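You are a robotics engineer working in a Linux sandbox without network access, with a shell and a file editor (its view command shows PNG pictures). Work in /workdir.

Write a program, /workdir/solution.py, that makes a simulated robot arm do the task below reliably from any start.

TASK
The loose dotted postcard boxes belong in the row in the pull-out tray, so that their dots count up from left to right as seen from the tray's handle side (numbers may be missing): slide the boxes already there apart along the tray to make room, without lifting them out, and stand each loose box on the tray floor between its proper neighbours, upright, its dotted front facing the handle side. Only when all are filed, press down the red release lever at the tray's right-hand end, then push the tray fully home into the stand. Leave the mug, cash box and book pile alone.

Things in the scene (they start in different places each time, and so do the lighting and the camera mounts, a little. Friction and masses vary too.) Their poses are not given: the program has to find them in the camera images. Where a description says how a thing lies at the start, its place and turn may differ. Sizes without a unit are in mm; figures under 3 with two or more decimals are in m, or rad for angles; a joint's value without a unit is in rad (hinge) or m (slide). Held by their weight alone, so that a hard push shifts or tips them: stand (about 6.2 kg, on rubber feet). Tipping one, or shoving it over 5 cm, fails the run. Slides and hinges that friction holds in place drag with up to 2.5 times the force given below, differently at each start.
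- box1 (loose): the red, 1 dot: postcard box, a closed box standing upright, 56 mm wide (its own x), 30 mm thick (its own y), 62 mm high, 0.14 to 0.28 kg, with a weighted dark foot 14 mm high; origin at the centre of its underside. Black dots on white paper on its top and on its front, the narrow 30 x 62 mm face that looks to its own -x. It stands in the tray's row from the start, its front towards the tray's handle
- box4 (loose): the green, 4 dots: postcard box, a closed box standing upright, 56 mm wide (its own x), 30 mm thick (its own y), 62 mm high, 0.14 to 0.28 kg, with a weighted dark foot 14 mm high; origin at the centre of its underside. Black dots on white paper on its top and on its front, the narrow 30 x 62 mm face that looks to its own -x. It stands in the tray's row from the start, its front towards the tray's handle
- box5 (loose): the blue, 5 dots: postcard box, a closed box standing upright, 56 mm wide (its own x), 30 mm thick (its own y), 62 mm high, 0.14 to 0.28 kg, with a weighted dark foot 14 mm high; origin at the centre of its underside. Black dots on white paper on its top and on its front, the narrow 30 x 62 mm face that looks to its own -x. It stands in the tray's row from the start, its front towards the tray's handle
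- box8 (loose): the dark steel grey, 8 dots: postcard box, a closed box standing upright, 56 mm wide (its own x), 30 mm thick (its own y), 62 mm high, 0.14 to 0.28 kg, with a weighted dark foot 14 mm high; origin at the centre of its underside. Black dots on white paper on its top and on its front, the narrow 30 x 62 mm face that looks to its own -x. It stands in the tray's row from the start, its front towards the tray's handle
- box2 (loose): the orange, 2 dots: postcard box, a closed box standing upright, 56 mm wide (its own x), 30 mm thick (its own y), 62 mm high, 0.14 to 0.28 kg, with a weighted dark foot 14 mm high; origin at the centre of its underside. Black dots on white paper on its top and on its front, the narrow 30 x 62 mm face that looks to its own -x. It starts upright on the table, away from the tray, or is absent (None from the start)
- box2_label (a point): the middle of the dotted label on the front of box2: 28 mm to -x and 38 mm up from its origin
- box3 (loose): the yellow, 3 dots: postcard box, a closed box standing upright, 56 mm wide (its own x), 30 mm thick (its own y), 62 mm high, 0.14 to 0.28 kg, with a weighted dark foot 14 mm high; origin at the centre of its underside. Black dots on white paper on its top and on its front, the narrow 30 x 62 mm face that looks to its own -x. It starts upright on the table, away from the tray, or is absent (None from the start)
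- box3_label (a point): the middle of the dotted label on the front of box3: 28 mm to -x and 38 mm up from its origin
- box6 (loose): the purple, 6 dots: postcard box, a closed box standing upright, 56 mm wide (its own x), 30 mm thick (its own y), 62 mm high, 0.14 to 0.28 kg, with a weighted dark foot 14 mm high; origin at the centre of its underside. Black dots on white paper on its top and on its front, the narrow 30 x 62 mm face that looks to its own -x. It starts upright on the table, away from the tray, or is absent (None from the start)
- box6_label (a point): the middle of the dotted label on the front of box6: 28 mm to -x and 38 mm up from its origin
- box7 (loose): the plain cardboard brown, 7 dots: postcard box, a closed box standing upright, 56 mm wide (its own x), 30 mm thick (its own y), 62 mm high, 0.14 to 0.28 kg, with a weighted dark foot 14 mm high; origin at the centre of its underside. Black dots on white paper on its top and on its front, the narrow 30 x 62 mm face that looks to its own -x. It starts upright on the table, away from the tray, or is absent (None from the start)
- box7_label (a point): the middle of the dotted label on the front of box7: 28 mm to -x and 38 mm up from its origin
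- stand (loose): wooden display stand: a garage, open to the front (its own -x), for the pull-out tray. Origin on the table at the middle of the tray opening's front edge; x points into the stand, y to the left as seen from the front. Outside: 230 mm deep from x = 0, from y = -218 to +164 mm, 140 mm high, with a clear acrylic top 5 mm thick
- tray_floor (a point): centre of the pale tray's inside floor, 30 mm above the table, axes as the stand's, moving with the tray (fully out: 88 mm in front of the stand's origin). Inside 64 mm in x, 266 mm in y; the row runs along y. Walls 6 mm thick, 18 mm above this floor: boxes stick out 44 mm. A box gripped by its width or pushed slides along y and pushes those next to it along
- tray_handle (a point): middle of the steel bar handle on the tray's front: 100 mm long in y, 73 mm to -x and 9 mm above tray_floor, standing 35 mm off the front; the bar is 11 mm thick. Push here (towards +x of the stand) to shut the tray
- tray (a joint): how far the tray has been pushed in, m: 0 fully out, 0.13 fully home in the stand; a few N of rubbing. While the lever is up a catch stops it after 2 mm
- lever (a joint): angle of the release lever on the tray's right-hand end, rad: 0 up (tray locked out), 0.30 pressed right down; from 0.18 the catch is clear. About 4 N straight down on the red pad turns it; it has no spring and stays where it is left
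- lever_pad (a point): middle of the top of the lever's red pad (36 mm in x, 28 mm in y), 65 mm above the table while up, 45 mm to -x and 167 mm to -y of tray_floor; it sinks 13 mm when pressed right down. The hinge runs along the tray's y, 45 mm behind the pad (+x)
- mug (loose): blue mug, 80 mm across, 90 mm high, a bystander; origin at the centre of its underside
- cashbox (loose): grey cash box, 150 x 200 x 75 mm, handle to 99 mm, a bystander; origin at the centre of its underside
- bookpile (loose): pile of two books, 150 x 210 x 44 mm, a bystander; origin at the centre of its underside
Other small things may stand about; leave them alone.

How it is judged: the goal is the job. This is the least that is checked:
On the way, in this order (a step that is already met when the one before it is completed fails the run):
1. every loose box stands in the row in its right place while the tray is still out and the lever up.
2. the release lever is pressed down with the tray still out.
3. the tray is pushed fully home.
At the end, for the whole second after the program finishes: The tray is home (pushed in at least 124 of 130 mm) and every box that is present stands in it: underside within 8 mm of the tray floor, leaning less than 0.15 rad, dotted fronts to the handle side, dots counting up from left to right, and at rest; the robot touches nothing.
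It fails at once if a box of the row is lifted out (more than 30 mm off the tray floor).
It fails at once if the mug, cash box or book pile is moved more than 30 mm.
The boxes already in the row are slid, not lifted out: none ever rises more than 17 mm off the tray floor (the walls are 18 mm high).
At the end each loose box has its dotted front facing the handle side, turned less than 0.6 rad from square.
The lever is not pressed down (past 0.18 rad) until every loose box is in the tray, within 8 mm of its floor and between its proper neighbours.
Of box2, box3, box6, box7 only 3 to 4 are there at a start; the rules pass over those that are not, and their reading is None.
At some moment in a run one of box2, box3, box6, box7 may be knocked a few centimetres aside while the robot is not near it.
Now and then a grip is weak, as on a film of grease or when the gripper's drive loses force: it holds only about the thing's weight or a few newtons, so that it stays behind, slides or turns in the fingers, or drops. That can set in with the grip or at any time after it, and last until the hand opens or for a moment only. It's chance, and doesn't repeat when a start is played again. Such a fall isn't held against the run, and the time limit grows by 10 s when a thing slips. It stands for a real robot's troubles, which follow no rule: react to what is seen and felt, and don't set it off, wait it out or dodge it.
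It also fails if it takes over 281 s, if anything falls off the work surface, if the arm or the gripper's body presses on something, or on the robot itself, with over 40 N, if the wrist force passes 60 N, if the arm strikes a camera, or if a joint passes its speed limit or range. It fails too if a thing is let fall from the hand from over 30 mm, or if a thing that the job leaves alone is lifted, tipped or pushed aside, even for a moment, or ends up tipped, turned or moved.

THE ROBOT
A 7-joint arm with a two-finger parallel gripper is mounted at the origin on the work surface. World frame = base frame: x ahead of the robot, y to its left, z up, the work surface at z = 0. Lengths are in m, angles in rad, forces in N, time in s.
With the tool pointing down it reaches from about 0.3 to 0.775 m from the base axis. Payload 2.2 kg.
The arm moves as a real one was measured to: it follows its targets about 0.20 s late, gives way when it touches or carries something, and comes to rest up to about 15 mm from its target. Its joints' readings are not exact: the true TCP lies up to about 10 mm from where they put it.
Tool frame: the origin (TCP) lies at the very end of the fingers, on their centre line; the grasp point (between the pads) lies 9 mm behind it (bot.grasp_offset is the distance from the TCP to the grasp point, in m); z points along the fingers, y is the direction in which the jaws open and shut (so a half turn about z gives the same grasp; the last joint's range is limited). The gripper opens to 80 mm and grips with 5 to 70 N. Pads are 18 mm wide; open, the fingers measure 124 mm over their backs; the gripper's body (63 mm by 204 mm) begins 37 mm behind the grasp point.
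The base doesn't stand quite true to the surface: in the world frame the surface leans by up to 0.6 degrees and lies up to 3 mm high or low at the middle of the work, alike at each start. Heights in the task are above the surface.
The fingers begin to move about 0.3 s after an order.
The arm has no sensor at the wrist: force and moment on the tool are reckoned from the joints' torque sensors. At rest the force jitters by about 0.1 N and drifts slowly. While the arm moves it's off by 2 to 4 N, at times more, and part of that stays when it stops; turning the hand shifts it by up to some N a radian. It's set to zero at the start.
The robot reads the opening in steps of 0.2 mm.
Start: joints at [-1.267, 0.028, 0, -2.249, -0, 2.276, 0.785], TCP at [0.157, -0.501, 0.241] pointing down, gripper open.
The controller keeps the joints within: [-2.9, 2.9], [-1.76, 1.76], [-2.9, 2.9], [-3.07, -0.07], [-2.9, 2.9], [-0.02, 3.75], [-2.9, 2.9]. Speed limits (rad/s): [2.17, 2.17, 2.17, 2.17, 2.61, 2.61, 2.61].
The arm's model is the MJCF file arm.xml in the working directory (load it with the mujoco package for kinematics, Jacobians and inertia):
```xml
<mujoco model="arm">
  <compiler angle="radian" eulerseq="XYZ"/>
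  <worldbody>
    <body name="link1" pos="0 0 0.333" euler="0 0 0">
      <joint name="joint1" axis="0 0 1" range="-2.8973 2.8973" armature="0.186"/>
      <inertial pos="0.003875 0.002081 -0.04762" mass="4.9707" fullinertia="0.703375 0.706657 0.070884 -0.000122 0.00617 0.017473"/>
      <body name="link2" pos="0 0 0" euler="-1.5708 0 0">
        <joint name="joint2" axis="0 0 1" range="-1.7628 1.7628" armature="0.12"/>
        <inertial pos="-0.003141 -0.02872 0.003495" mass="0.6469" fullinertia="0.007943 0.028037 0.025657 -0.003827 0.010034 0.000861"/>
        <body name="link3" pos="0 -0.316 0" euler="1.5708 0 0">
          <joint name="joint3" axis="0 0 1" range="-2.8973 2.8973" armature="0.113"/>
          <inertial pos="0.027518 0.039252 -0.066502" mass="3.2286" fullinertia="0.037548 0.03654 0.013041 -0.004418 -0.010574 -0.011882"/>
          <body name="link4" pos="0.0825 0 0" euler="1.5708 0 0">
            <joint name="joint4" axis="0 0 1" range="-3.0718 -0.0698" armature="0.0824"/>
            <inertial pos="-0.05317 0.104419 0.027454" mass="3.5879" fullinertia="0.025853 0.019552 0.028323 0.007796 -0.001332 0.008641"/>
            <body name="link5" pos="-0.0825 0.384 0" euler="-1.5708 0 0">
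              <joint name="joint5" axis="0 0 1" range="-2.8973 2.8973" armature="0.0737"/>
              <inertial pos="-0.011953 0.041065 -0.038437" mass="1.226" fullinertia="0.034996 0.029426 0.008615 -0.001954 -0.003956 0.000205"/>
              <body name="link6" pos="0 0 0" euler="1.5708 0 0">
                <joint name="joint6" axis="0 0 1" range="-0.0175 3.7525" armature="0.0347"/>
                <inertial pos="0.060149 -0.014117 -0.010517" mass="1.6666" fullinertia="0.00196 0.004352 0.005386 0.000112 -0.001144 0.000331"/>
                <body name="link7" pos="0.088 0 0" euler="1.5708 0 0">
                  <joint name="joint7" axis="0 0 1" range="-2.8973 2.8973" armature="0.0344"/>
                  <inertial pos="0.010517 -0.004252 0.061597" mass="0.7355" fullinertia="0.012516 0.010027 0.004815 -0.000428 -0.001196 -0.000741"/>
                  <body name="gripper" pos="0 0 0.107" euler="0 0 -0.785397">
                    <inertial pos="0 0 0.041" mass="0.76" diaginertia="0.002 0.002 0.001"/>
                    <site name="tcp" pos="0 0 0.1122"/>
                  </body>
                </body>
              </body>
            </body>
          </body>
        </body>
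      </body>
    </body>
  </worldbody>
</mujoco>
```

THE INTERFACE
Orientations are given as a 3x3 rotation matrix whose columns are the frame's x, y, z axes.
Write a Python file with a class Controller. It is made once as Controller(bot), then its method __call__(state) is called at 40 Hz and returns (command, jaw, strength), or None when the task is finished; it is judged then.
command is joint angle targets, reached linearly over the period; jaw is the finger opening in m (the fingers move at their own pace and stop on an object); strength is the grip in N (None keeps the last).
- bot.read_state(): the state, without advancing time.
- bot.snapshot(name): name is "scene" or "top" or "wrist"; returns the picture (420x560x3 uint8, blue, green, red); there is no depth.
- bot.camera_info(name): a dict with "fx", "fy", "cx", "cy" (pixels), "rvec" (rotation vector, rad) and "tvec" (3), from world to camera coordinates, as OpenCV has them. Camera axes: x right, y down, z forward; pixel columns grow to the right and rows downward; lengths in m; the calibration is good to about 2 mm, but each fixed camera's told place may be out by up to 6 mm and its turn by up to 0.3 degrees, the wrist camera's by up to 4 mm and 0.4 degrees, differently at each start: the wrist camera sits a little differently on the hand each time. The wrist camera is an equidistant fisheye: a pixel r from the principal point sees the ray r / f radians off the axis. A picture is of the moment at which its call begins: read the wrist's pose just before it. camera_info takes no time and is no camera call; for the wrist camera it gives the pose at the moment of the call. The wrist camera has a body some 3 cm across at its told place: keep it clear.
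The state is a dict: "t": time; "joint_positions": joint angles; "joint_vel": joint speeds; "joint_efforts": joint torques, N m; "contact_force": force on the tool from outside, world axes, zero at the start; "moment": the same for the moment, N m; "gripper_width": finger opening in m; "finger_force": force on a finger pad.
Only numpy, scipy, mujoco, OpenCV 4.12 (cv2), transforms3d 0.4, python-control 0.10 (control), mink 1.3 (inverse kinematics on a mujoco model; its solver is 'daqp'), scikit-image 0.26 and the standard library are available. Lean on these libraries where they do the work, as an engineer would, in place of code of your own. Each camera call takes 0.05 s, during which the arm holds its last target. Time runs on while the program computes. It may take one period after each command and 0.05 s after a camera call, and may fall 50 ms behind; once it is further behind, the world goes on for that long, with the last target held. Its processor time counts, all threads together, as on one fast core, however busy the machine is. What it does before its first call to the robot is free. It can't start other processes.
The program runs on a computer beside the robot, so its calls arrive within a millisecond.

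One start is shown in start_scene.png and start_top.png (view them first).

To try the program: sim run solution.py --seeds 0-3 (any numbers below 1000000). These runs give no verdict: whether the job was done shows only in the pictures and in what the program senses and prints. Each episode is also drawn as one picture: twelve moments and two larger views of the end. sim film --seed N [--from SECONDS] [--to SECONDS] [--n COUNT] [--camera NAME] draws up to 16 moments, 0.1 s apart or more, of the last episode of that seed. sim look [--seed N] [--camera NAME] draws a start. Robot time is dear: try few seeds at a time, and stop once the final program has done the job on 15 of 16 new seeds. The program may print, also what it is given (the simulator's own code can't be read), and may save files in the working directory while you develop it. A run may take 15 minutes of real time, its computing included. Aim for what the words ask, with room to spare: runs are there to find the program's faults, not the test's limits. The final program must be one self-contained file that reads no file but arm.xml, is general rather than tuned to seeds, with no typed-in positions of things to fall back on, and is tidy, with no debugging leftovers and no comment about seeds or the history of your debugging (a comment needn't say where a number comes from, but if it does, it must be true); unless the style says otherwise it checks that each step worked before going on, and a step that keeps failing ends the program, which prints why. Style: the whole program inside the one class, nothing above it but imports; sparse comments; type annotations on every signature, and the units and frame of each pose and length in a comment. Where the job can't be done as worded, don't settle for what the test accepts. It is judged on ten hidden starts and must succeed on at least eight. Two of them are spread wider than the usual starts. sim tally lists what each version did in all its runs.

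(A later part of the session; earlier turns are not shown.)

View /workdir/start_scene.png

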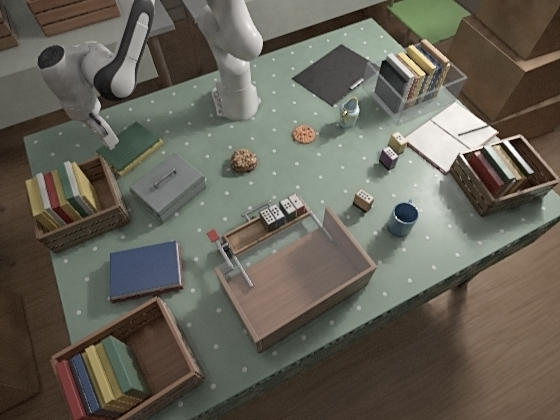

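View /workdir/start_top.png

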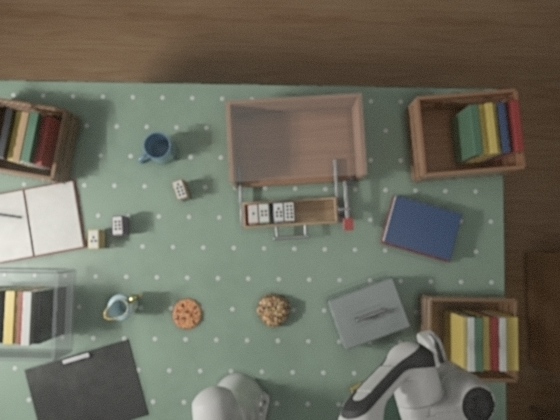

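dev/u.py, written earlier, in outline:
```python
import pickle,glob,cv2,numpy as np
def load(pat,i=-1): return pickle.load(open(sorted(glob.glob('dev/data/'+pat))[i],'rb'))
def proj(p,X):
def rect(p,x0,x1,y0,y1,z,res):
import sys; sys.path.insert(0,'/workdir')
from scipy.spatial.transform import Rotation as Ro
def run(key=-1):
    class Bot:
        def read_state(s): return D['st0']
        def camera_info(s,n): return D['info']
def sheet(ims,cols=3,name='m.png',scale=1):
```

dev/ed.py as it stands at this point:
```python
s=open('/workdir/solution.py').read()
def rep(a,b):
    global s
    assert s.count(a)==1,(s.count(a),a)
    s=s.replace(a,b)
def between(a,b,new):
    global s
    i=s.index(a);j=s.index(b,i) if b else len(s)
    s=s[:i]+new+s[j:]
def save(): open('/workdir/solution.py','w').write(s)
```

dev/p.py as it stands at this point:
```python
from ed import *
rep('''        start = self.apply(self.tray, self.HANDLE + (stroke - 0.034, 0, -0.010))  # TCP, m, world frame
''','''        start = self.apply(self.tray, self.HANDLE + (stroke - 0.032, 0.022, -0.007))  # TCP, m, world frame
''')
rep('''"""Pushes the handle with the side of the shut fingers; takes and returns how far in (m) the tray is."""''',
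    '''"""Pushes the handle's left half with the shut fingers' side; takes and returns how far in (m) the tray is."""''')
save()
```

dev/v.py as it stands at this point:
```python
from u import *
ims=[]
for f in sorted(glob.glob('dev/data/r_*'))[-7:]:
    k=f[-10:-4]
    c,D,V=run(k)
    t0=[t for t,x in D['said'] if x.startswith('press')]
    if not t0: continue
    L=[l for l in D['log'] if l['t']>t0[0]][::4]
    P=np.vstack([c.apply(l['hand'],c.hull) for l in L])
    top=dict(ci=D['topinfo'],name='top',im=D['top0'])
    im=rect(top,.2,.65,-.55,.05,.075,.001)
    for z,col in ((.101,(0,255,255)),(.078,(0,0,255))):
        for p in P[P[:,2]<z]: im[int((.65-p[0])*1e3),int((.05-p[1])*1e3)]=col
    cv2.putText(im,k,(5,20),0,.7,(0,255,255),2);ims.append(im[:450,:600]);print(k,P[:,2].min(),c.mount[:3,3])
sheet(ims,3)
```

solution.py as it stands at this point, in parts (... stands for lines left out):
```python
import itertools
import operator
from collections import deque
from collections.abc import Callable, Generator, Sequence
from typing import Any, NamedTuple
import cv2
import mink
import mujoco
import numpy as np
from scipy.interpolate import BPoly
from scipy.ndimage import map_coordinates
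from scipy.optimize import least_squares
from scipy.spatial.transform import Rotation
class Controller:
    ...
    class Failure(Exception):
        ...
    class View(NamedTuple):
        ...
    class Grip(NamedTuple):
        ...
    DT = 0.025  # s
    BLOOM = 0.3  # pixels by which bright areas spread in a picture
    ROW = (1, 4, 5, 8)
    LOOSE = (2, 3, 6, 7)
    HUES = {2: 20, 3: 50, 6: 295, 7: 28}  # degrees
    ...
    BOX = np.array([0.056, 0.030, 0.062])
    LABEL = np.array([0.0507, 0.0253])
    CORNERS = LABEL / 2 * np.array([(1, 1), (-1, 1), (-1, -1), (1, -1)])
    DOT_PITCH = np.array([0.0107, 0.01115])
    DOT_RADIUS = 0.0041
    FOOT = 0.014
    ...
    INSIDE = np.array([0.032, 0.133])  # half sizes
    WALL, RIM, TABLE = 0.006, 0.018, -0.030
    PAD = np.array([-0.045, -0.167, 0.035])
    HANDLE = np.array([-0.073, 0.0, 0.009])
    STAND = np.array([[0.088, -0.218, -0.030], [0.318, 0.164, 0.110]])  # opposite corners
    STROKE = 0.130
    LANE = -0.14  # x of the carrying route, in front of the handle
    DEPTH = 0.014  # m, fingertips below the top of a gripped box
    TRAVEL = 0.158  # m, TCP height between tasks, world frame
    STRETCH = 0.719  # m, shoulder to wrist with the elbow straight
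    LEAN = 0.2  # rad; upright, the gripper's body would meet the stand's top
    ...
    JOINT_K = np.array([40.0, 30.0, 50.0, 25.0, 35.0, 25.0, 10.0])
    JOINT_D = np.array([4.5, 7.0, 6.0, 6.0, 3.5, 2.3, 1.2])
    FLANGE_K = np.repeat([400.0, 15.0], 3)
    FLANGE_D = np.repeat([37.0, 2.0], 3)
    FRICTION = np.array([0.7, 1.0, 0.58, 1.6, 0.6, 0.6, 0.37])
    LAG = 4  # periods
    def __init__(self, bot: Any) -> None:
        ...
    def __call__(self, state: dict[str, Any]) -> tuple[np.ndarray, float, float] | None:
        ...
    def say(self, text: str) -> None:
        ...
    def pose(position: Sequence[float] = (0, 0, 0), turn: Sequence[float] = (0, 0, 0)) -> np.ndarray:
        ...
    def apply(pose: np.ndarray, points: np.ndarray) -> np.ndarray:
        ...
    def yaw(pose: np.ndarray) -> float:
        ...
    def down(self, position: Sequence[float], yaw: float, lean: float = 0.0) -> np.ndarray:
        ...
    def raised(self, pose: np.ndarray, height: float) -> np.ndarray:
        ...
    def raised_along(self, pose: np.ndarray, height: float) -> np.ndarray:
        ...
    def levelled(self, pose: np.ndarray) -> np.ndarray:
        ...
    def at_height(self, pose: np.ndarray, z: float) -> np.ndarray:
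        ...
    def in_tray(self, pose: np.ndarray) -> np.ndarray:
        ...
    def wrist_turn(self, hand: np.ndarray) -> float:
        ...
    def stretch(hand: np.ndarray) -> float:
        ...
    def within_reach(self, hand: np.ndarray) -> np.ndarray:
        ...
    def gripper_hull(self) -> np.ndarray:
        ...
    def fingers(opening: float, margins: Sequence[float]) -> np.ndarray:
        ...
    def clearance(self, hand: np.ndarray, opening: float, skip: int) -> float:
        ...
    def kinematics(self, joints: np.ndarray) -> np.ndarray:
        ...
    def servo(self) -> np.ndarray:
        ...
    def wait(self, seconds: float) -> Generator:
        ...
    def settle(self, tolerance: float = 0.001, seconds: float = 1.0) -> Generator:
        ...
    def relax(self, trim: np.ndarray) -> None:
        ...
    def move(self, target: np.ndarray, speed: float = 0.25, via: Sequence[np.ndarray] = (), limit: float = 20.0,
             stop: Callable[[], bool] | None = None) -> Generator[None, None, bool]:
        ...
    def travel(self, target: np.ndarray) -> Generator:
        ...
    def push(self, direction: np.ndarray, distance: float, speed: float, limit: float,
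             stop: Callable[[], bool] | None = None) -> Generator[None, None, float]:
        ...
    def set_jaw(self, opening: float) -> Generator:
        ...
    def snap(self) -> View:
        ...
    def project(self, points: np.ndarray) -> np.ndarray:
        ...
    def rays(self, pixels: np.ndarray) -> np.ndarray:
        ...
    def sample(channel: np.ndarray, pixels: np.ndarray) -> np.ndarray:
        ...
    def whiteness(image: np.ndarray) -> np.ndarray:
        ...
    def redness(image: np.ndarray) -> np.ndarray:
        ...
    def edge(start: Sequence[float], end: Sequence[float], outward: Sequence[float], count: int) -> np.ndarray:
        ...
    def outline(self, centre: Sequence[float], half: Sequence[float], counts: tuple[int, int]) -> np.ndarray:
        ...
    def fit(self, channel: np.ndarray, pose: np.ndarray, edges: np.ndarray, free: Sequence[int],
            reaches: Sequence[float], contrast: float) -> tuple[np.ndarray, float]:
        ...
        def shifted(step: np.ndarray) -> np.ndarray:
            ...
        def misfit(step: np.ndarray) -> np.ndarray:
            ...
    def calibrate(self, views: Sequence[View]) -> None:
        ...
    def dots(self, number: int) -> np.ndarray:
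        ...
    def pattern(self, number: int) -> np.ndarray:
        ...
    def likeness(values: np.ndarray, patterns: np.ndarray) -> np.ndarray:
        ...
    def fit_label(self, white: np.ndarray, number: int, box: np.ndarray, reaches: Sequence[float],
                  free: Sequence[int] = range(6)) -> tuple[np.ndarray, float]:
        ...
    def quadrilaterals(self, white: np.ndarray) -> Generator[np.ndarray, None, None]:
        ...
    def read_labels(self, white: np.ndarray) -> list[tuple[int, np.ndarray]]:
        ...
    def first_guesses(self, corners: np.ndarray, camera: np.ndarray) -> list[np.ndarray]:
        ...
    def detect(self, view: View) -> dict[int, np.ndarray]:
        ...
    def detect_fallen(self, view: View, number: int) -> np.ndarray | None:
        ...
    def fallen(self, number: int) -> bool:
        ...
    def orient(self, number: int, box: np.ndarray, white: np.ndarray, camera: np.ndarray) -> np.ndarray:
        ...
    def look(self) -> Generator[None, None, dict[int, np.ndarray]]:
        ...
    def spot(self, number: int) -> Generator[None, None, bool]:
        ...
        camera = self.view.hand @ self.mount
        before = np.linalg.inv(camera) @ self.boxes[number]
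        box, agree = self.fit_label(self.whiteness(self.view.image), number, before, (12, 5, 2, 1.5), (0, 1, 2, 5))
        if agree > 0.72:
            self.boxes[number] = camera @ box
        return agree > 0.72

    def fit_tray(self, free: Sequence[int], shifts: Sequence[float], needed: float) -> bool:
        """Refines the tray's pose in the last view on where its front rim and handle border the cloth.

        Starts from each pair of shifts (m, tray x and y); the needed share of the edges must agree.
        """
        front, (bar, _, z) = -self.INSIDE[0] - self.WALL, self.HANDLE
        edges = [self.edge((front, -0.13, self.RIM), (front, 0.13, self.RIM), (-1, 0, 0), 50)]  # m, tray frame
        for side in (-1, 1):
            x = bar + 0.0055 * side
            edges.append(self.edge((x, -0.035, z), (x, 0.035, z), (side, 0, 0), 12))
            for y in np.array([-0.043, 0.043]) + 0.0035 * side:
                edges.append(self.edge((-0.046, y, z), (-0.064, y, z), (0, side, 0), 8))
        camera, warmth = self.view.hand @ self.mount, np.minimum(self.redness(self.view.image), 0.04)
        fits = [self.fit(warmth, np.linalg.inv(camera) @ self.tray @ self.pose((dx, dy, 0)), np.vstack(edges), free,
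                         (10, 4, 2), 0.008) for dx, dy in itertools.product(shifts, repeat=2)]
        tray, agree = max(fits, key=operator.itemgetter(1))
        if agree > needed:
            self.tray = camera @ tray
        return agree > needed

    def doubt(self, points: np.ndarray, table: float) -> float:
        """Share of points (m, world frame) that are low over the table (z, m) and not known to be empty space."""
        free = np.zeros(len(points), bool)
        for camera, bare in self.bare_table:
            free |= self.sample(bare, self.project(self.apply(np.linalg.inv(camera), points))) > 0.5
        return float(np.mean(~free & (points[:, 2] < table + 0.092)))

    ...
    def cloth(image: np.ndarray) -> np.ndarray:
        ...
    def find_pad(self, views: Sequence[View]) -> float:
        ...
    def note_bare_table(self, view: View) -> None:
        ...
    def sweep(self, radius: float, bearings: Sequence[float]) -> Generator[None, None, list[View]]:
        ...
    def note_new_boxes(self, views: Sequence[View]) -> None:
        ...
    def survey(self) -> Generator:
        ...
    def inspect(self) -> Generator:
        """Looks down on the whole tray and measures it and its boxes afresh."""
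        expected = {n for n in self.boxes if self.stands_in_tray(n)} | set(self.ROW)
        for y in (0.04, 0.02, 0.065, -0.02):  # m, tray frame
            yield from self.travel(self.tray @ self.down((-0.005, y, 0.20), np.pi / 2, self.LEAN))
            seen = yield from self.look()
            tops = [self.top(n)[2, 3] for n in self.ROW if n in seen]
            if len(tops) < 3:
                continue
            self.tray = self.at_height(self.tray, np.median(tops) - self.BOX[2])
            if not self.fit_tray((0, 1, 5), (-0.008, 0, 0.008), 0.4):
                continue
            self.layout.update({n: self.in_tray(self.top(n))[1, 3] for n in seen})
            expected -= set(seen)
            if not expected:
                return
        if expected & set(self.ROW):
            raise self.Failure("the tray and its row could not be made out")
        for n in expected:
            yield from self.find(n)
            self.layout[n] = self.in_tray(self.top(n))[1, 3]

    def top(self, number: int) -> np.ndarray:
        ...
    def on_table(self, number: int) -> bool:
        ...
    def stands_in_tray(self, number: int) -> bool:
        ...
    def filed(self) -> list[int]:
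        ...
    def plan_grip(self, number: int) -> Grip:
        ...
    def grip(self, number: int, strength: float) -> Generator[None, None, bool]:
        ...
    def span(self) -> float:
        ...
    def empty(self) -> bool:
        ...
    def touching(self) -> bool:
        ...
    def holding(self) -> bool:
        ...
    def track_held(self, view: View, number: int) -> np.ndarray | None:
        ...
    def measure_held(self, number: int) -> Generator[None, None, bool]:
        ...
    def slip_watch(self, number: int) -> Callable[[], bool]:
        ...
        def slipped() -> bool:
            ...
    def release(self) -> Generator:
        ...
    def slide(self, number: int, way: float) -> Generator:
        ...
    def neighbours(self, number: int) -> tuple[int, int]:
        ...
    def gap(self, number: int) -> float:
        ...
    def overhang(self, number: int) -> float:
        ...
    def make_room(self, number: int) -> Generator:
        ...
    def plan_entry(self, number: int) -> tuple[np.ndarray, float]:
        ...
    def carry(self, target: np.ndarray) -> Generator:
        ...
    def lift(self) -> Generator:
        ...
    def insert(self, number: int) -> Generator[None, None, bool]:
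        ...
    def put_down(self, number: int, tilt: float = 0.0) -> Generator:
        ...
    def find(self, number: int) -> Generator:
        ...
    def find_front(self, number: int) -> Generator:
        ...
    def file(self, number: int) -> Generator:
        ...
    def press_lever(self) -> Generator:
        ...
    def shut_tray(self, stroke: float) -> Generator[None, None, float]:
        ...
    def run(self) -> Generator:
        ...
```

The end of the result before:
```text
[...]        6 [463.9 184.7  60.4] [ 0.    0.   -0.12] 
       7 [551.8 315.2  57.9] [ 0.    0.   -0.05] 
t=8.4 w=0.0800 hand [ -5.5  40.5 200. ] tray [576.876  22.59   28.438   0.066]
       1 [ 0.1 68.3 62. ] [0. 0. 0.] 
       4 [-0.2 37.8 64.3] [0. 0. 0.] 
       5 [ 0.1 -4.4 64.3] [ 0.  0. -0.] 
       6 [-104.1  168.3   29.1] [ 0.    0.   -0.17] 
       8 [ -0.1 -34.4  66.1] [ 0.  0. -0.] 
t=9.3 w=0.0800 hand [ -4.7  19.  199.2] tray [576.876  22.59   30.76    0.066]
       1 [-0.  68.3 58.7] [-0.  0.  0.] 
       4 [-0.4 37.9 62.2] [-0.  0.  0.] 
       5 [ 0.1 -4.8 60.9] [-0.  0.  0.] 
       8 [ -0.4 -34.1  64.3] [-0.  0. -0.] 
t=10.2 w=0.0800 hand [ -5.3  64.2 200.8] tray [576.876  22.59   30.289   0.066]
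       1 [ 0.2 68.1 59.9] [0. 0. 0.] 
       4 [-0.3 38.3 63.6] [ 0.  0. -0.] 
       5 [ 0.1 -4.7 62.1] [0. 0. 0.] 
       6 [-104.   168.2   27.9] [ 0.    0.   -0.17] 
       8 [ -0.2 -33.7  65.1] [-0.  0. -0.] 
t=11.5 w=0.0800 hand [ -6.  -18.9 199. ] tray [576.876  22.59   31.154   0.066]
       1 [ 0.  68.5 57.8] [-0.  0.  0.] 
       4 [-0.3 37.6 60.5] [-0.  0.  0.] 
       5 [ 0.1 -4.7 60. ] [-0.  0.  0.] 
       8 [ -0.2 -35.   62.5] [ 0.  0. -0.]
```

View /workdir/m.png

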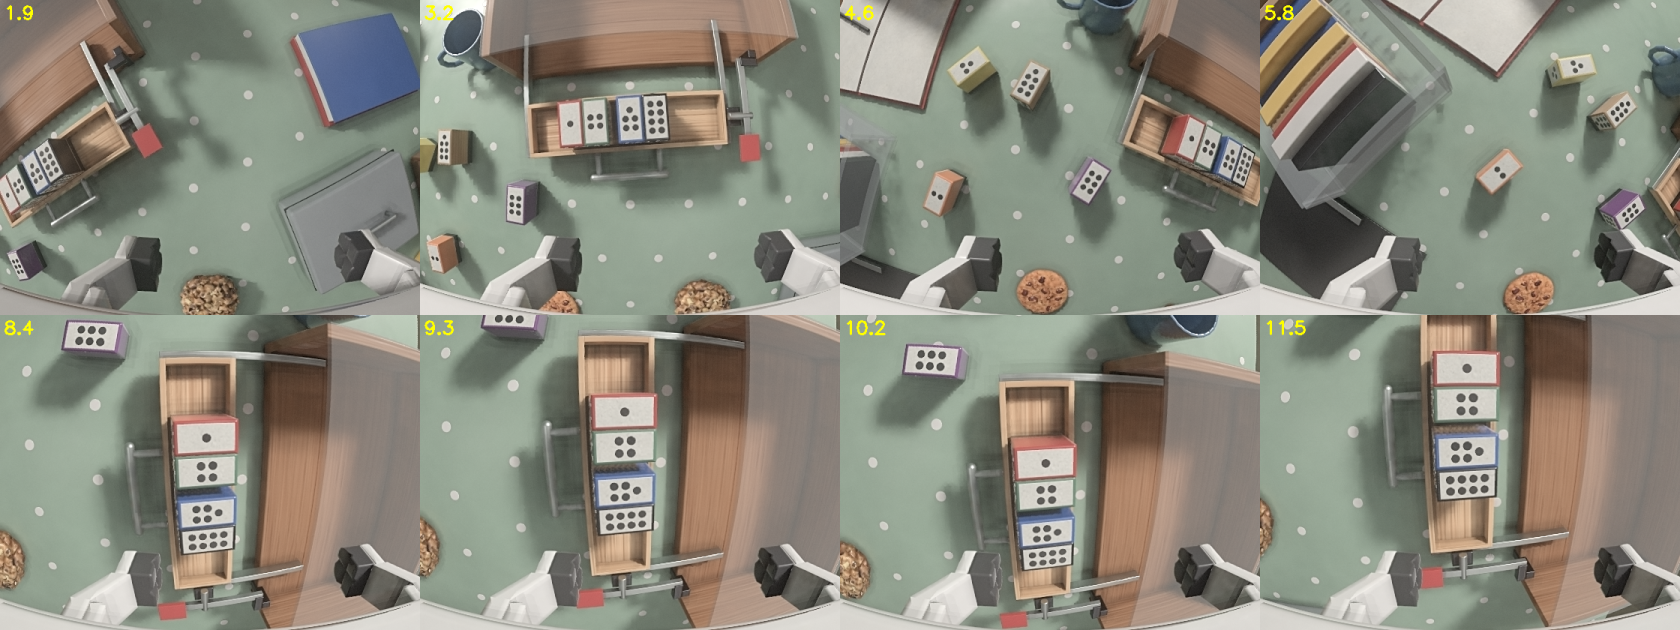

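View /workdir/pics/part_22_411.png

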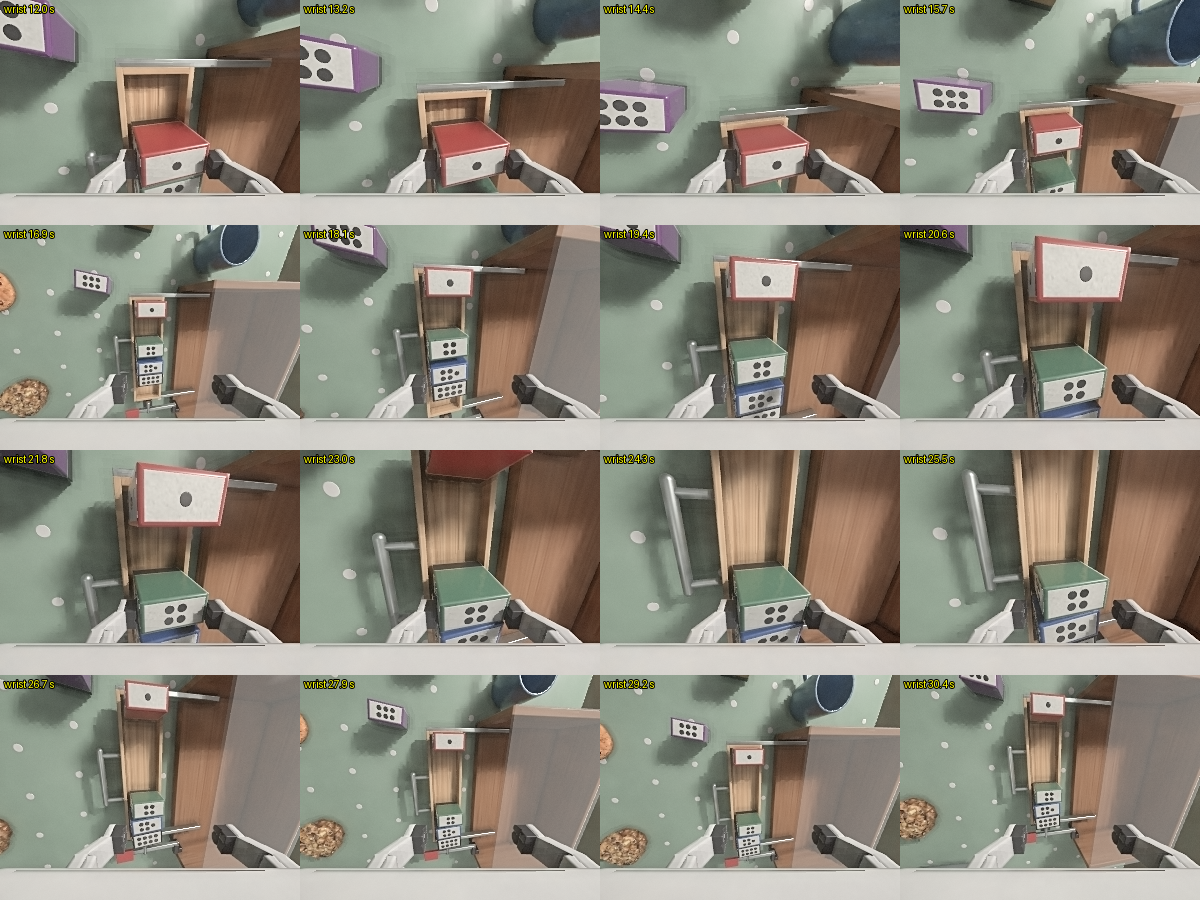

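```bash
cd /workdir && cat > dev/v.py <<'EOF'
from u import *
ims=[]
for k,t in (('331.58',8.4),('440.57',13),('452.00',8.8)):
    c,D,V=run(k);i=np.argmin([abs(p['t']-t) for p in D['pics']]);im=V[i].image
    r=c.redness(im);b,g,rr=cv2.split(cv2.GaussianBlur(im.astype('f4'),(0,0),.8))
    show=lambda x,a,b:cv2.cvtColor(np.clip((x-a)/(b-a)*255,0,255).astype('u1'),cv2.COLOR_GRAY2BGR)
    for x in (im,show(r,-.12,.04),show(r,-.1,.2),show(rr,30,230)): ims.append(cv2.resize(x[20:410,130:360],None,fx=1.6,fy=1.6))
sheet(ims,6)
EOF
python dev/v.py
```

View /workdir/m.png

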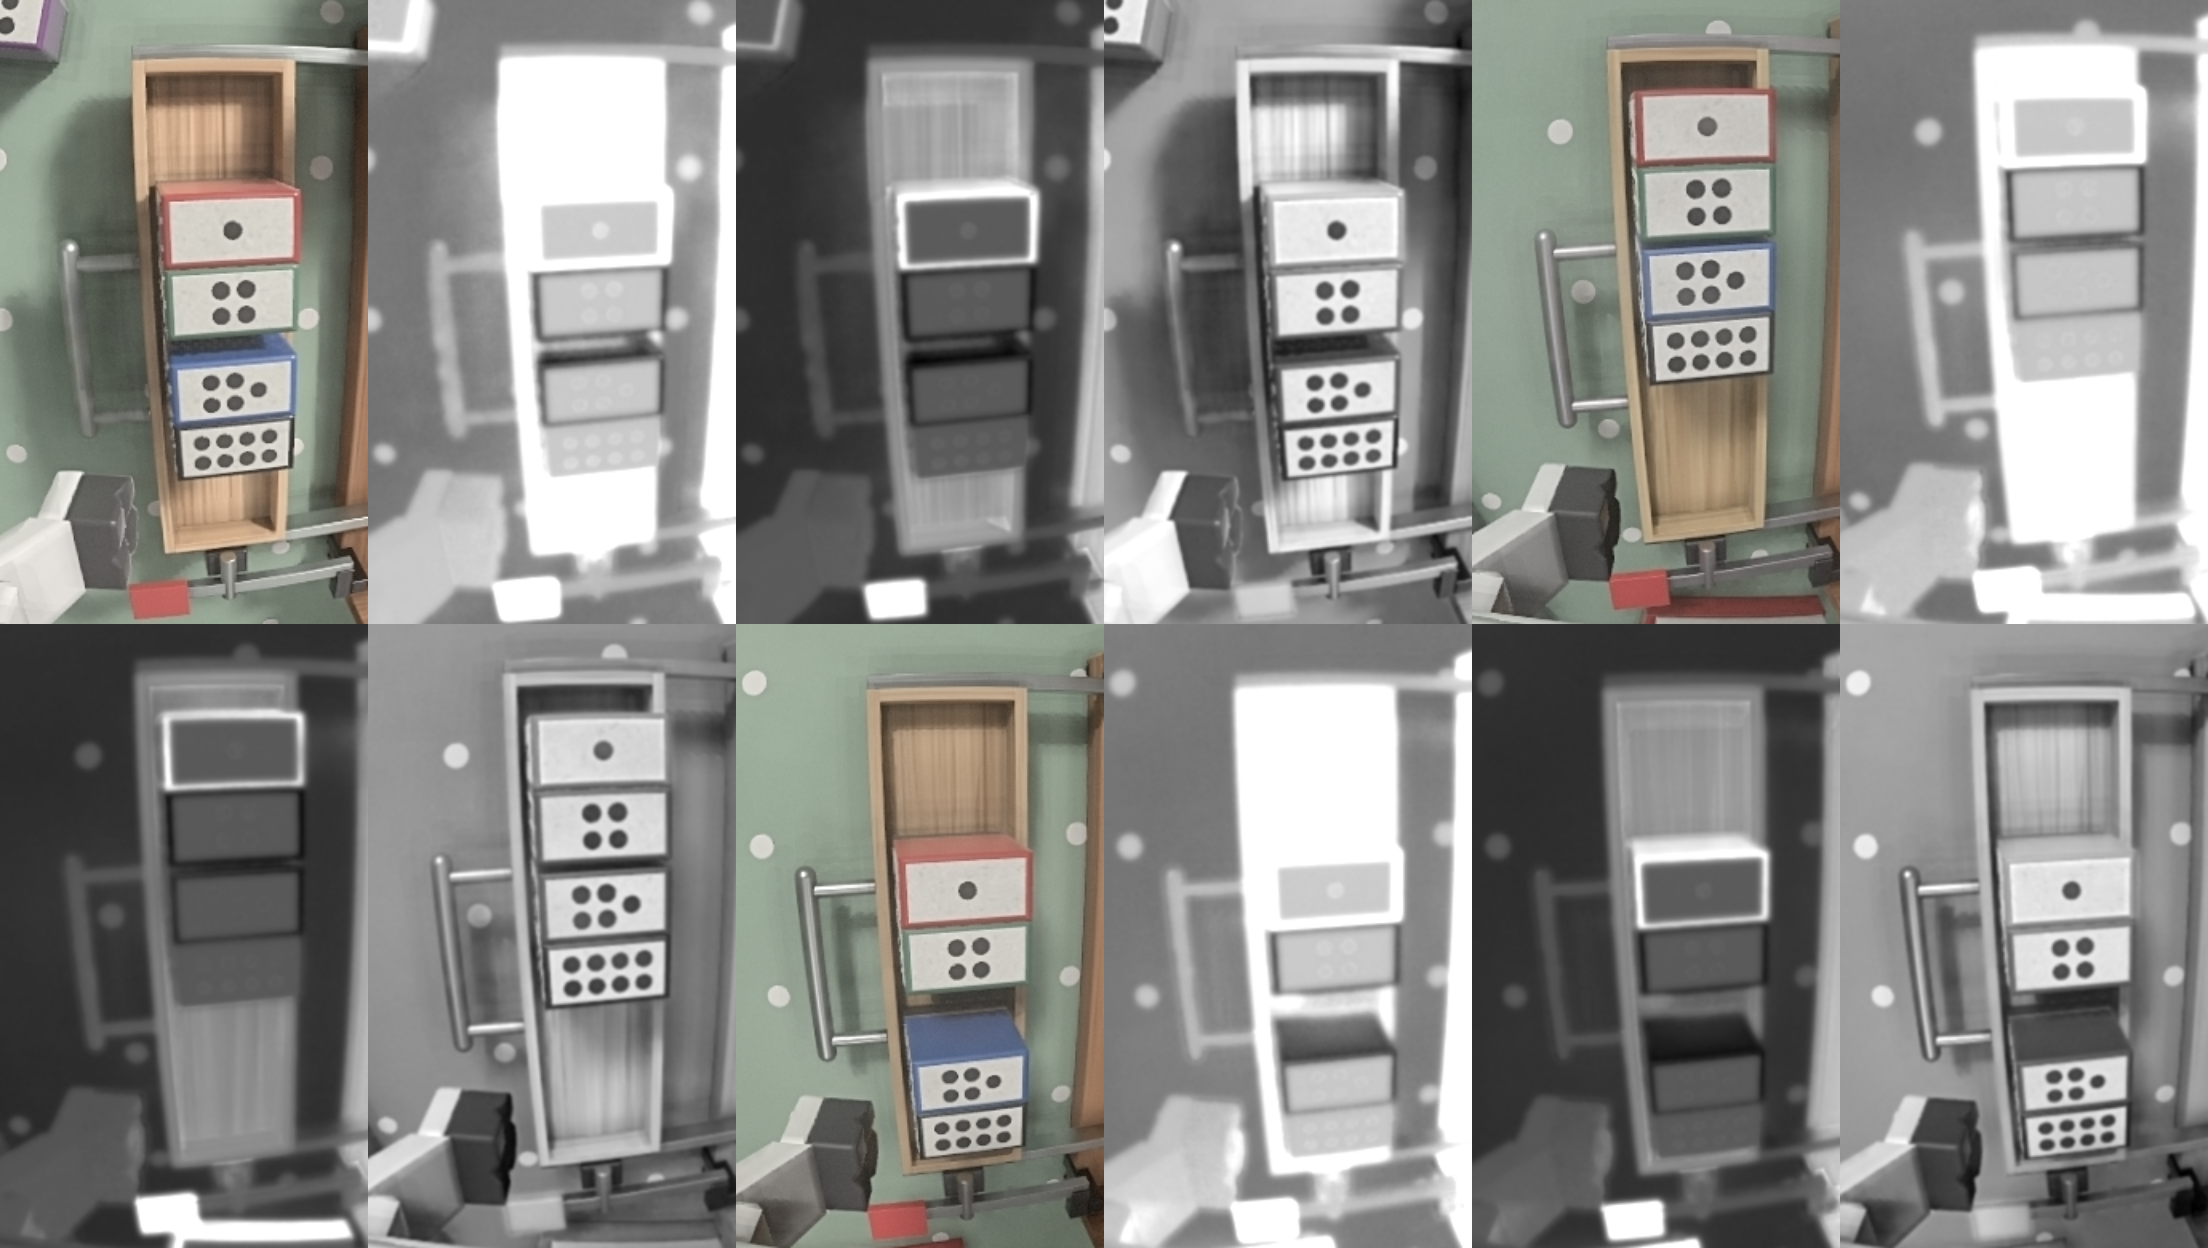

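```bash
cd /workdir && cat > dev/v.py <<'EOF'
from u import *
def groups(c):
    front,(bar,_,z)=-.038,c.HANDLE
    G=[c.edge((front,-.13,.018),(front,.13,.018),(-1,0,0),50)]
    for side in (-1,1):
        x=bar+.0055*side;G.append(c.edge((x,-.035,z),(x,.035,z),(side,0,0),12))
    for y0 in (-.043,.043):
        for side in (-1,1):
            y=y0+.0035*side;G.append(c.edge((-.046,y,z),(-.064,y,z),(0,side,0),8))
    for s in (-1,1): G.append(c.edge((-.03,s*.139,.018),(.03,s*.139,.018),(0,s,0),12))
    return G
def res(c,ch,pose,E):
    P=E[:,:3];px=c.project(c.apply(pose,P));al,out=(c.project(c.apply(pose,P+1e-4*E[:,k:k+3]))-px for k in (3,6))
    n=al[:,::-1]*(1,-1)/np.linalg.norm(al,axis=1,keepdims=True);n*=np.sign((n*out).sum(1,keepdims=True))
    o=np.arange(-5,5.01,.25);pr=np.nanmean(c.sample(ch,px[:,None]+o[:,None]*n[:,None]),0);f=pr[:-4]-pr[4:]
    return o[2+np.nanargmax(f)]-.3
for f in sorted(glob.glob('dev/data/r_*'))[9:]:
    k=f[-10:-4];c,D,V=run(k);A=[];R=[]
    for p,v in zip(D['pics'],V):
        if 'det' in p and abs(p['hand'][2,3]-p['tray'][2,3]-.2)<.006 and np.linalg.norm(p['hand'][:2,3]-p['tray'][:2,3])<.08:
            c.tray=c.at_height(p['tray'],np.median([c.raised_along(p['det'][n],.062)[2,3] for n in c.ROW if n in p['det']])-.062);c.view=v
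            f0=c.fit;ag=[]
            def g(*a):
                r=f0(*a);ag.append(r[1]);return r
            c.fit=g;c.fit_tray((0,1,5),(-.008,0,.008),0);c.fit=f0;A.append(max(ag))
            pose=np.linalg.inv(v.hand@c.mount)@c.tray;r=c.redness(v.image);G=groups(c)
            R.append([res(c,np.minimum(r,.04),pose,E) for E in G]+[res(c,r,pose,E) for E in (G[0],G[-2],G[-1])]+[1e3*np.mean([c.in_tray(p['det'][n])[0,3] for n in c.ROW if n in p['det']])])
    if A: print(k,np.round(A,2),np.round(np.median(R,0),1))
EOF
python dev/v.py 2>&1 | grep -v -i warn
```

```text
  o=np.arange(-5,5.01,.25);pr=np.nanmean(c.sample(ch,px[:,None]+o[:,None]*n[:,None]),0);f=pr[:-4]-pr[4:]
871.63 [0.65 0.67 0.67 0.62 0.65 0.68 0.63] [-0.  -2.6 -0.8  0.2 -0.  -1.  -0.  -2.   3.4 -0.  -2.   2.7  2.2]
896.01 [0.68 0.67] [-0.  -2.4 -0.4  0.2  0.1 -0.7 -0.3  2.7  3.3 -0.   2.6  3.2  0.5]
042.56 [0.69 0.67 0.69] [-0.  -2.3 -0.6  0.2 -0.  -0.6 -0.3  1.2  3.2 -0.   1.2  3.   0.5]
382.60 [0.64 0.67 0.69 0.67 0.69 0.66 0.67 0.71] [-0.  -3.3 -1.   0.2 -0.3 -1.3 -0.   2.8  3.2 -0.   2.7  0.2  1.7]
390.14 [0.65 0.63 0.63 0.62 0.63 0.65 0.64] [ 0.2 -2.6  0.4 -0.3 -1.  -1.6 -0.8 -3.   3.   0.2 -3.   0.2  1.7]
425.77 [0.66 0.62 0.63 0.64 0.64 0.64 0.65] [-0.  -2.3 -1.   0.2 -0.  -0.6 -0.3  1.4  3.  -0.   1.4  2.4  0.5]
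428.26 [0.74 0.72 0.71 0.73 0.73 0.74 0.73 0.75] [-0.  -2.3 -0.6 -0.  -0.3 -1.6 -0.3  2.1  3.4 -0.   2.1  1.1  1. ]
661.25 [0.73 0.74 0.73 0.74 0.74 0.73] [-0.  -2.7 -0.3  0.1 -0.3 -1.3 -0.2  2.2  3.2 -0.   1.8  0.3  0.5]
679.38 [0.7  0.71 0.69 0.69 0.72 0.72] [-0.  -2.3 -0.6 -0.  -0.3 -1.3 -0.2  1.2  2.8 -0.   1.   2.2  0.7]
690.50 [0.71 0.72 0.7  0.72 0.72 0.7  0.72] [-0.  -2.8 -1.3 -0.3 -0.3 -1.3 -0.   2.2  3.4 -0.   2.   2.4  0.4]
726.37 [0.7  0.7  0.7  0.65 0.7  0.7 ] [-0.  -1.9 -1.   0.2 -0.4 -0.9  0.3  1.7  3.  -0.   1.3  0.1  1.7]
972.14 [0.57 0.57 0.59 0.58 0.58 0.56 0.59] [-0.  -2.8 -0.3 -1.  -0.3 -2.3 -0.3  2.   4.  -0.   2.   3.   1. ]
992.37 [0.7  0.72 0.72 0.68 0.67 0.7 ] [-0.  -2.  -1.   0.2 -0.3 -1.   0.3  1.8  3.2 -0.   1.6 -1.4  1.5]
034.98 [0.58 0.56 0.58 0.55 0.55 0.54 0.55 0.51 0.53] [ 0.2 -2.8 -1.8 -0.6 -0.3 -1.8 -0.  -2.8  3.7 -0.  -2.8 -0.8  1.2]
440.57 [0.67 0.75 0.72 0.72 0.73 0.71] [-0.  -2.6 -0.7  0.2  0.2 -0.9 -0.2 -1.6  3.1 -0.  -1.6 -1.   0.8]
452.00 [0.55 0.55 0.55 0.54 0.53 0.53 0.52] [ 0.2 -2.8 -1.8 -0.3 -0.6 -1.8 -0.3  2.2  3.2 -0.   2.2  1.4  0.4]
634.58 [0.67 0.68 0.66 0.64 0.65 0.69] [-0.  -3.  -0.9 -0.2 -0.  -1.  -0.8  0.7  1.6 -0.   0.7  1.   0.8]
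Traceback (most recent call last):
  File "/workdir/dev/v.py", line 27, in <module>
    R.append([res(c,np.minimum(r,.04),pose,E) for E in G]+[res(c,r,pose,E) for E in (G[0],G[-2],G[-1])]+[1e3*np.mean([c.in_tray(p['det'][n])[0,3] for n in c.ROW if n in p['det']])])
              ~~~^^^^^^^^^^^^^^^^^^^^^^^^^^^^
  File "/workdir/dev/v.py", line 16, in res
    return o[2+np.nanargmax(f)]-.3
               ~~~~~~~~~~~~^^^
ValueError: All-NaN slice encountered
```

```bash
cd /workdir && sed -i 's/return o\[2+np.nanargmax(f)\]-.3/return o[2+np.argmax(np.nan_to_num(f))]-.3/; s/\[9:\]/[-1:]/' dev/v.py && cat >> dev/v.py <<'EOF'
ims=[]
for p,v in list(zip(D['pics'],V))[4:]:
    c.tray=c.at_height(p['tray'],np.median([c.raised_along(p['det'][n],.062)[2,3] for n in c.ROW if n in p['det']])-.062);c.view=v;t0=c.tray
    im=cv2.resize(v.image,None,fx=3,fy=3)
    for col in ((255,0,0),(0,0,255)):
        for u in c.project(c.apply(np.linalg.inv(v.hand@c.mount)@c.tray,np.vstack(groups(c))[:,:3])): cv2.circle(im,tuple(int(x) for x in u*3+1),2,col,-1)
        if col[0]: c.fit_tray((0,1,5),(-.008,0,.008),0)
    print(np.round(eul(np.linalg.inv(t0)@c.tray),3));ims.append(im[:,420:1020])
sheet(ims,4,scale=.8)
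EOF
python dev/v.py 2>&1 | grep -v -i warn
```

View /workdir/m.png

```text
  o=np.arange(-5,5.01,.25);pr=np.nanmean(c.sample(ch,px[:,None]+o[:,None]*n[:,None]),0);f=pr[:-4]-pr[4:]
331.58 [0.39 0.39 0.39 0.37] [ 0.4 -0.6  0.4 -0.2 -0.9 -0.9  1.5  4.2 -1.3  0.2  4.1 -1.4  0.9]
[-0.849  2.442  0.     0.     0.     0.003]
[-0.946  0.112  0.    -0.     0.     0.002]
[-2.045 78.637  0.     0.     0.     0.006]
[-0.955 -0.588 -0.    -0.     0.     0.   ]
```

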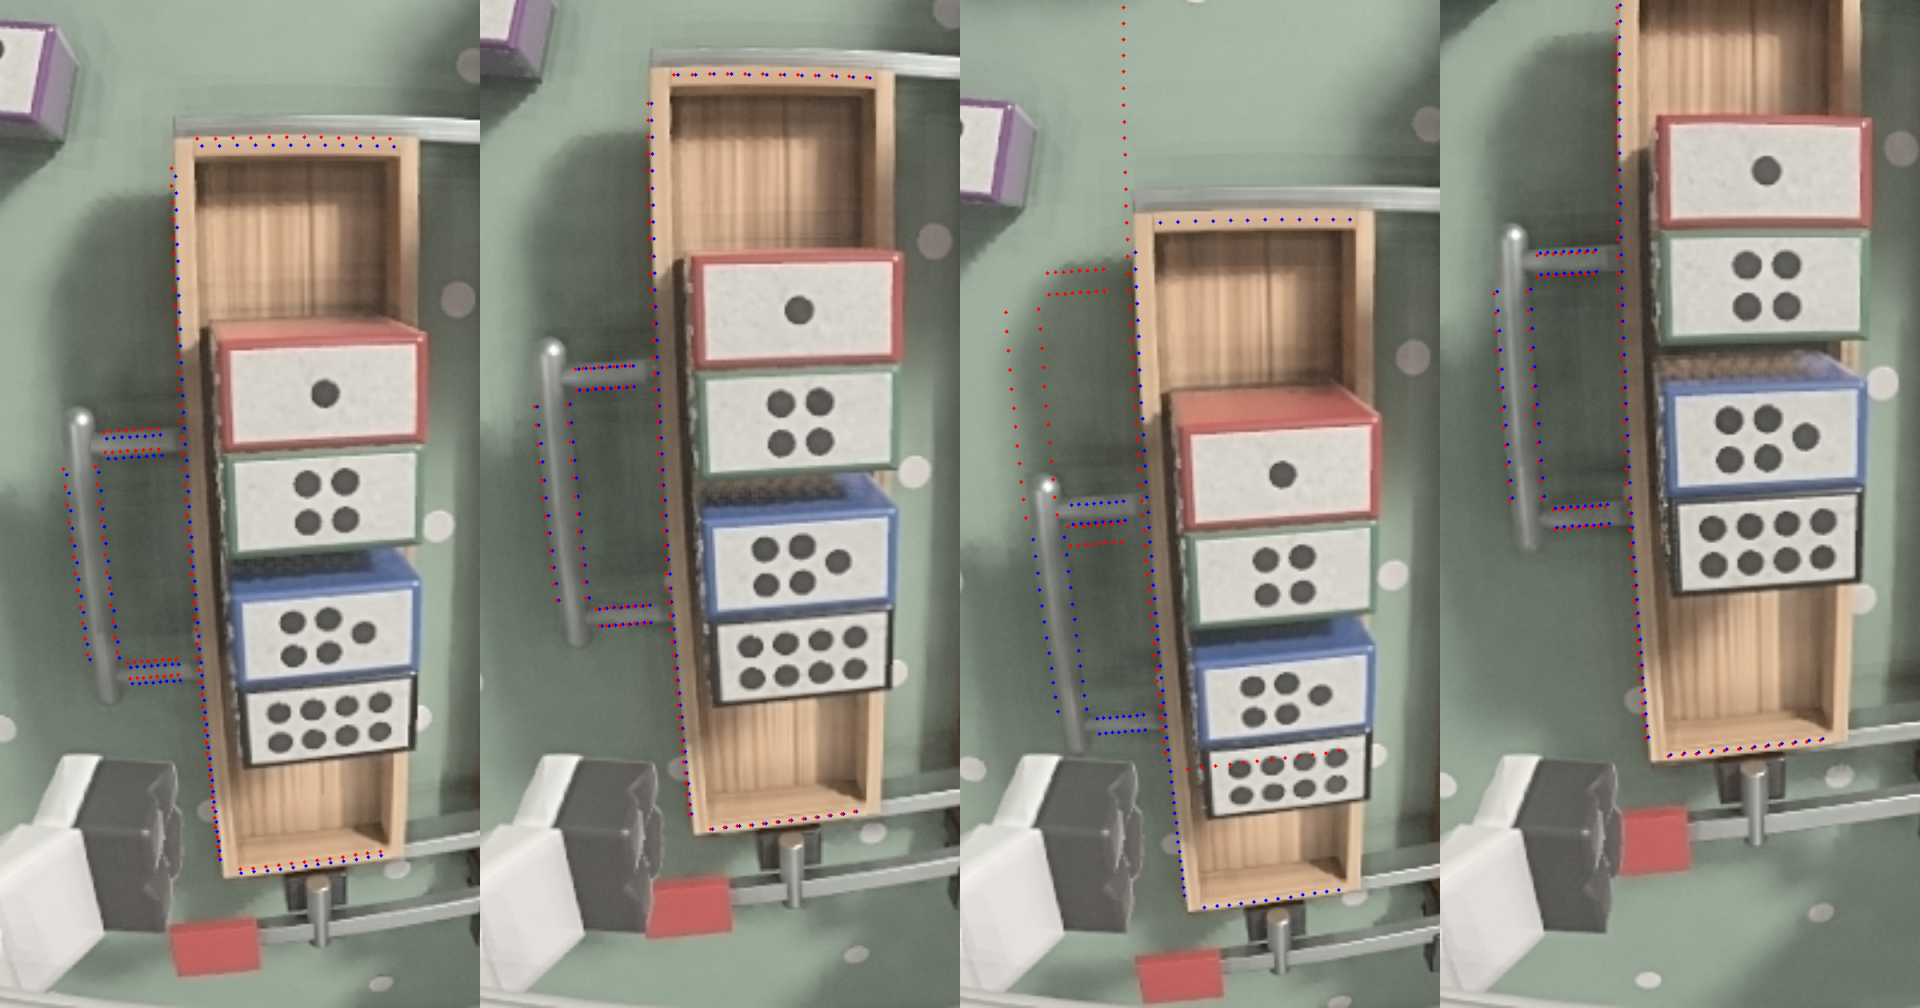

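```bash
cd /workdir && cp solution.py dev/sol_v45.py && cat > dev/p.py <<'EOF'
from ed import *
between('    def fit_tray(', '    def doubt(', '''    def fit_tray(self, free: Sequence[int], shifts: Sequence[float], needed: float) -> None:
        """Refines the tray's pose in the last view on where its rim and handle border the cloth.

        Starts from each pair of shifts (m, tray x and y); the pose is kept unless the needed share of edges agrees.
        """
        front, (bar, _, z) = -self.INSIDE[0] - self.WALL, self.HANDLE
        edges = [self.edge((front, -0.13, self.RIM), (front, 0.13, self.RIM), (-1, 0, 0), 50)]  # m, tray frame
        for side in (-1, 1):
            # In this channel the wood looks a little larger than it is, and the round steel thinner.
            x, end = bar + 0.0008 + 0.004 * side, side * (self.INSIDE[1] + self.WALL + 0.002)
            edges += [self.edge((x, -0.035, z), (x, 0.035, z), (side, 0, 0), 12),
                      self.edge((-0.03, end, self.RIM), (0.03, end, self.RIM), (0, side, 0), 10)]
            for y in np.array([-0.043, 0.043]) + 0.003 * side:
                edges.append(self.edge((-0.046, y, z), (-0.064, y, z), (0, side, 0), 8))
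        camera, warmth = self.view.hand @ self.mount, np.minimum(self.redness(self.view.image), 0.04)
        before = np.linalg.inv(camera) @ self.tray
        for dx, dy in itertools.product(shifts, repeat=2):
            tray, agree = self.fit(warmth, before @ self.pose((dx, dy, 0)), np.vstack(edges), free, (10, 4, 2), 0.003)
            if agree > needed and np.linalg.norm((tray - before)[:3, 3]) < 0.02:
                self.tray, needed = camera @ tray, agree

''')
rep('''            if not self.fit_tray((0, 1, 5), (-0.008, 0, 0.008), 0.4):
                continue
''','''            self.fit_tray((0, 1, 5), (-0.008, 0, 0.008), 0.4)
''')
rep('"the tray and its row could not be made out"','"the row could not be made out"')
save()
EOF
python dev/p.py; cat > dev/v.py <<'EOF'
from u import *
from sol_v45 import Controller as Old
import solution
rng=np.random.default_rng(0)
for f in sorted(glob.glob('dev/data/r_*'))[12:]:
    k=f[-10:-4];c,D,V=run(k);A=[];R=[];H=[];S=[]
    def go(fn,t,*a):
        f0=c.fit;ag=[];c.tray=t
        def g(*a):
            r=f0(*a);ag.append(r[1]);return r
        c.fit=g;fn(c,*a);c.fit=f0;return max(ag),c.tray
    for p,v in zip(D['pics'],V):
        if 'det' not in p: continue
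        h=np.linalg.inv(p['tray'])@p['hand'];c.view=v
        if abs(h[2,3]-.2)<.006 and np.linalg.norm(h[:2,3])<.08:
            t=c.at_height(p['tray'],np.median([c.raised_along(p['det'][n],.062)[2,3] for n in c.ROW if n in p['det']])-.062)
            a0,t0=go(Old.fit_tray,t,(0,1,5),(-.008,0,.008),.4);a1,t1=go(solution.Controller.fit_tray,t,(0,1,5),(-.008,0,.008),.4)
            a2,t2=go(solution.Controller.fit_tray,t@c.pose((rng.choice([-.007,.007]),rng.choice([-.01,.01]),0),(0,0,rng.choice([-.03,.03]))),(0,1,5),(-.008,0,.008),.4)
            A.append(a1);R.append(eul(np.linalg.inv(t0)@t1)[[0,1,5]]*(1,1,1e3));S.append(np.linalg.norm(eul(np.linalg.inv(t1)@t2)[:2]))
        elif .105<h[2,3]<.135 and abs(h[0,3])<.03 and abs(h[1,3])<.13 and p['w']<.06:
            a0,t0=go(Old.fit_tray,p['tray'],(0,),(0,),.22);a1,t1=go(solution.Controller.fit_tray,p['tray'],(0,),(0,),.22)
            H.append(f"{a0:.2f}>{a1:.2f}:{eul(np.linalg.inv(p['tray'])@t0)[0]:.1f}>{eul(np.linalg.inv(p['tray'])@t1)[0]:.1f}")
    if A: print(k,f'agree {min(A):.2f}..{max(A):.2f} new-old',np.round(np.mean(R,0),1),np.round(np.abs(R).max(0),1),f'perturbed {max(S):.1f} |',*H)
EOF
python dev/v.py 2>&1 | grep -v -i warn
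```

```text
382.60 agree 0.75..0.83 new-old [0.1 0.4 0.5] [0.1 0.6 0.9] perturbed 0.5 | 0.19>0.23:-0.0>-1.8 0.33>0.35:-1.2>-0.9 0.42>0.45:-1.7>-1.6 0.48>0.49:-2.0>-1.9
390.14 agree 0.72..0.75 new-old [-0.  -0.1  0.1] [0.1 0.8 0.8] perturbed 0.0 | 0.35>0.36:-0.8>-0.8 0.45>0.54:-1.2>-1.1 0.50>0.60:-2.1>-2.2 0.50>0.55:-2.4>-2.4
425.77 agree 0.75..0.84 new-old [-0.1  0.2 -0.2] [0.1 0.3 0.4] perturbed 0.0 | 0.39>0.40:-1.8>-1.8 0.46>0.48:-1.7>-1.6 0.56>0.50:-1.9>-1.9 0.63>0.60:-1.6>-1.6
428.26 agree 0.80..0.86 new-old [0.  0.4 0.2] [0.  0.6 0.5] perturbed 0.0 | 0.40>0.40:-1.6>-1.5 0.45>0.44:-2.0>-2.0 0.52>0.50:-2.3>-2.3 0.59>0.62:-2.3>-2.3
661.25 agree 0.79..0.85 new-old [0.1 0.3 0.1] [0.1 0.6 0.4] perturbed 0.1 | 0.46>0.52:-1.4>-1.3 0.45>0.51:-1.6>-1.6 0.41>0.52:-1.5>-1.5
679.38 agree 0.76..0.86 new-old [-0.   0.3 -0. ] [0.1 0.5 0.6] perturbed 24.5 | 0.28>0.37:-1.0>-0.9 0.35>0.42:-0.9>-0.9 0.44>0.49:-1.6>-1.7
690.50 agree 0.80..0.88 new-old [0.  0.3 0.2] [0.  0.6 0.7] perturbed 0.0 | 0.40>0.46:-1.1>-1.1 0.41>0.49:-1.5>-1.4 0.46>0.47:-2.0>-2.1 0.46>0.44:-2.1>-2.1
726.37 agree 0.72..0.82 new-old [-0.1  0.2 -0.3] [0.1 0.3 0.6] perturbed 0.1 | 0.36>0.39:-0.9>-0.9 0.32>0.29:-3.1>-3.6 0.32>0.34:-2.2>-2.3
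972.14 agree 0.70..0.79 new-old [0.1 0.6 0.2] [0.1 1.  0.6] perturbed 0.5 | 0.29>0.35:-0.2>-0.1 0.31>0.40:-0.5>-0.4 0.38>0.47:-1.1>-1.1 0.41>0.46:-1.3>-1.4
992.37 agree 0.74..0.81 new-old [-0.1  0.3 -0.2] [0.1 0.4 0.8] perturbed 0.6 | 0.39>0.42:-0.7>-0.6 0.43>0.46:-1.4>-1.3 0.46>0.48:-1.7>-1.7
034.98 agree 0.71..0.81 new-old [-0.   0.6  0.3] [0.1 0.8 0.8] perturbed 0.0 | 0.26>0.40:-1.1>-1.1 0.31>0.43:-1.2>-1.1 0.41>0.51:-1.7>-1.7 0.46>0.52:-2.1>-2.1
440.57 agree 0.80..0.84 new-old [0.  0.2 0.1] [0.1 0.5 0.5] perturbed 0.0 | 0.38>0.39:-1.2>-1.0 0.46>0.50:-2.0>-1.9 0.52>0.51:-1.9>-1.8
452.00 agree 0.75..0.86 new-old [-0.   0.1  0.2] [0.1 1.  0.7] perturbed 0.0 | 0.36>0.50:-1.5>-1.5 0.37>0.47:-1.5>-1.5 0.39>0.51:-1.7>-1.8 0.47>0.55:-2.0>-2.0
634.58 agree 0.77..0.82 new-old [ 0.   0.  -0.2] [0.1 0.4 0.5] perturbed 0.9 | 0.36>0.36:-1.1>-0.9 0.43>0.44:-1.6>-1.5 0.54>0.56:-2.5>-2.4
331.58 agree 0.47..0.52 new-old [-0.9  1.1  3.1] [0.9 2.4 5.4] perturbed 1.7 |
```

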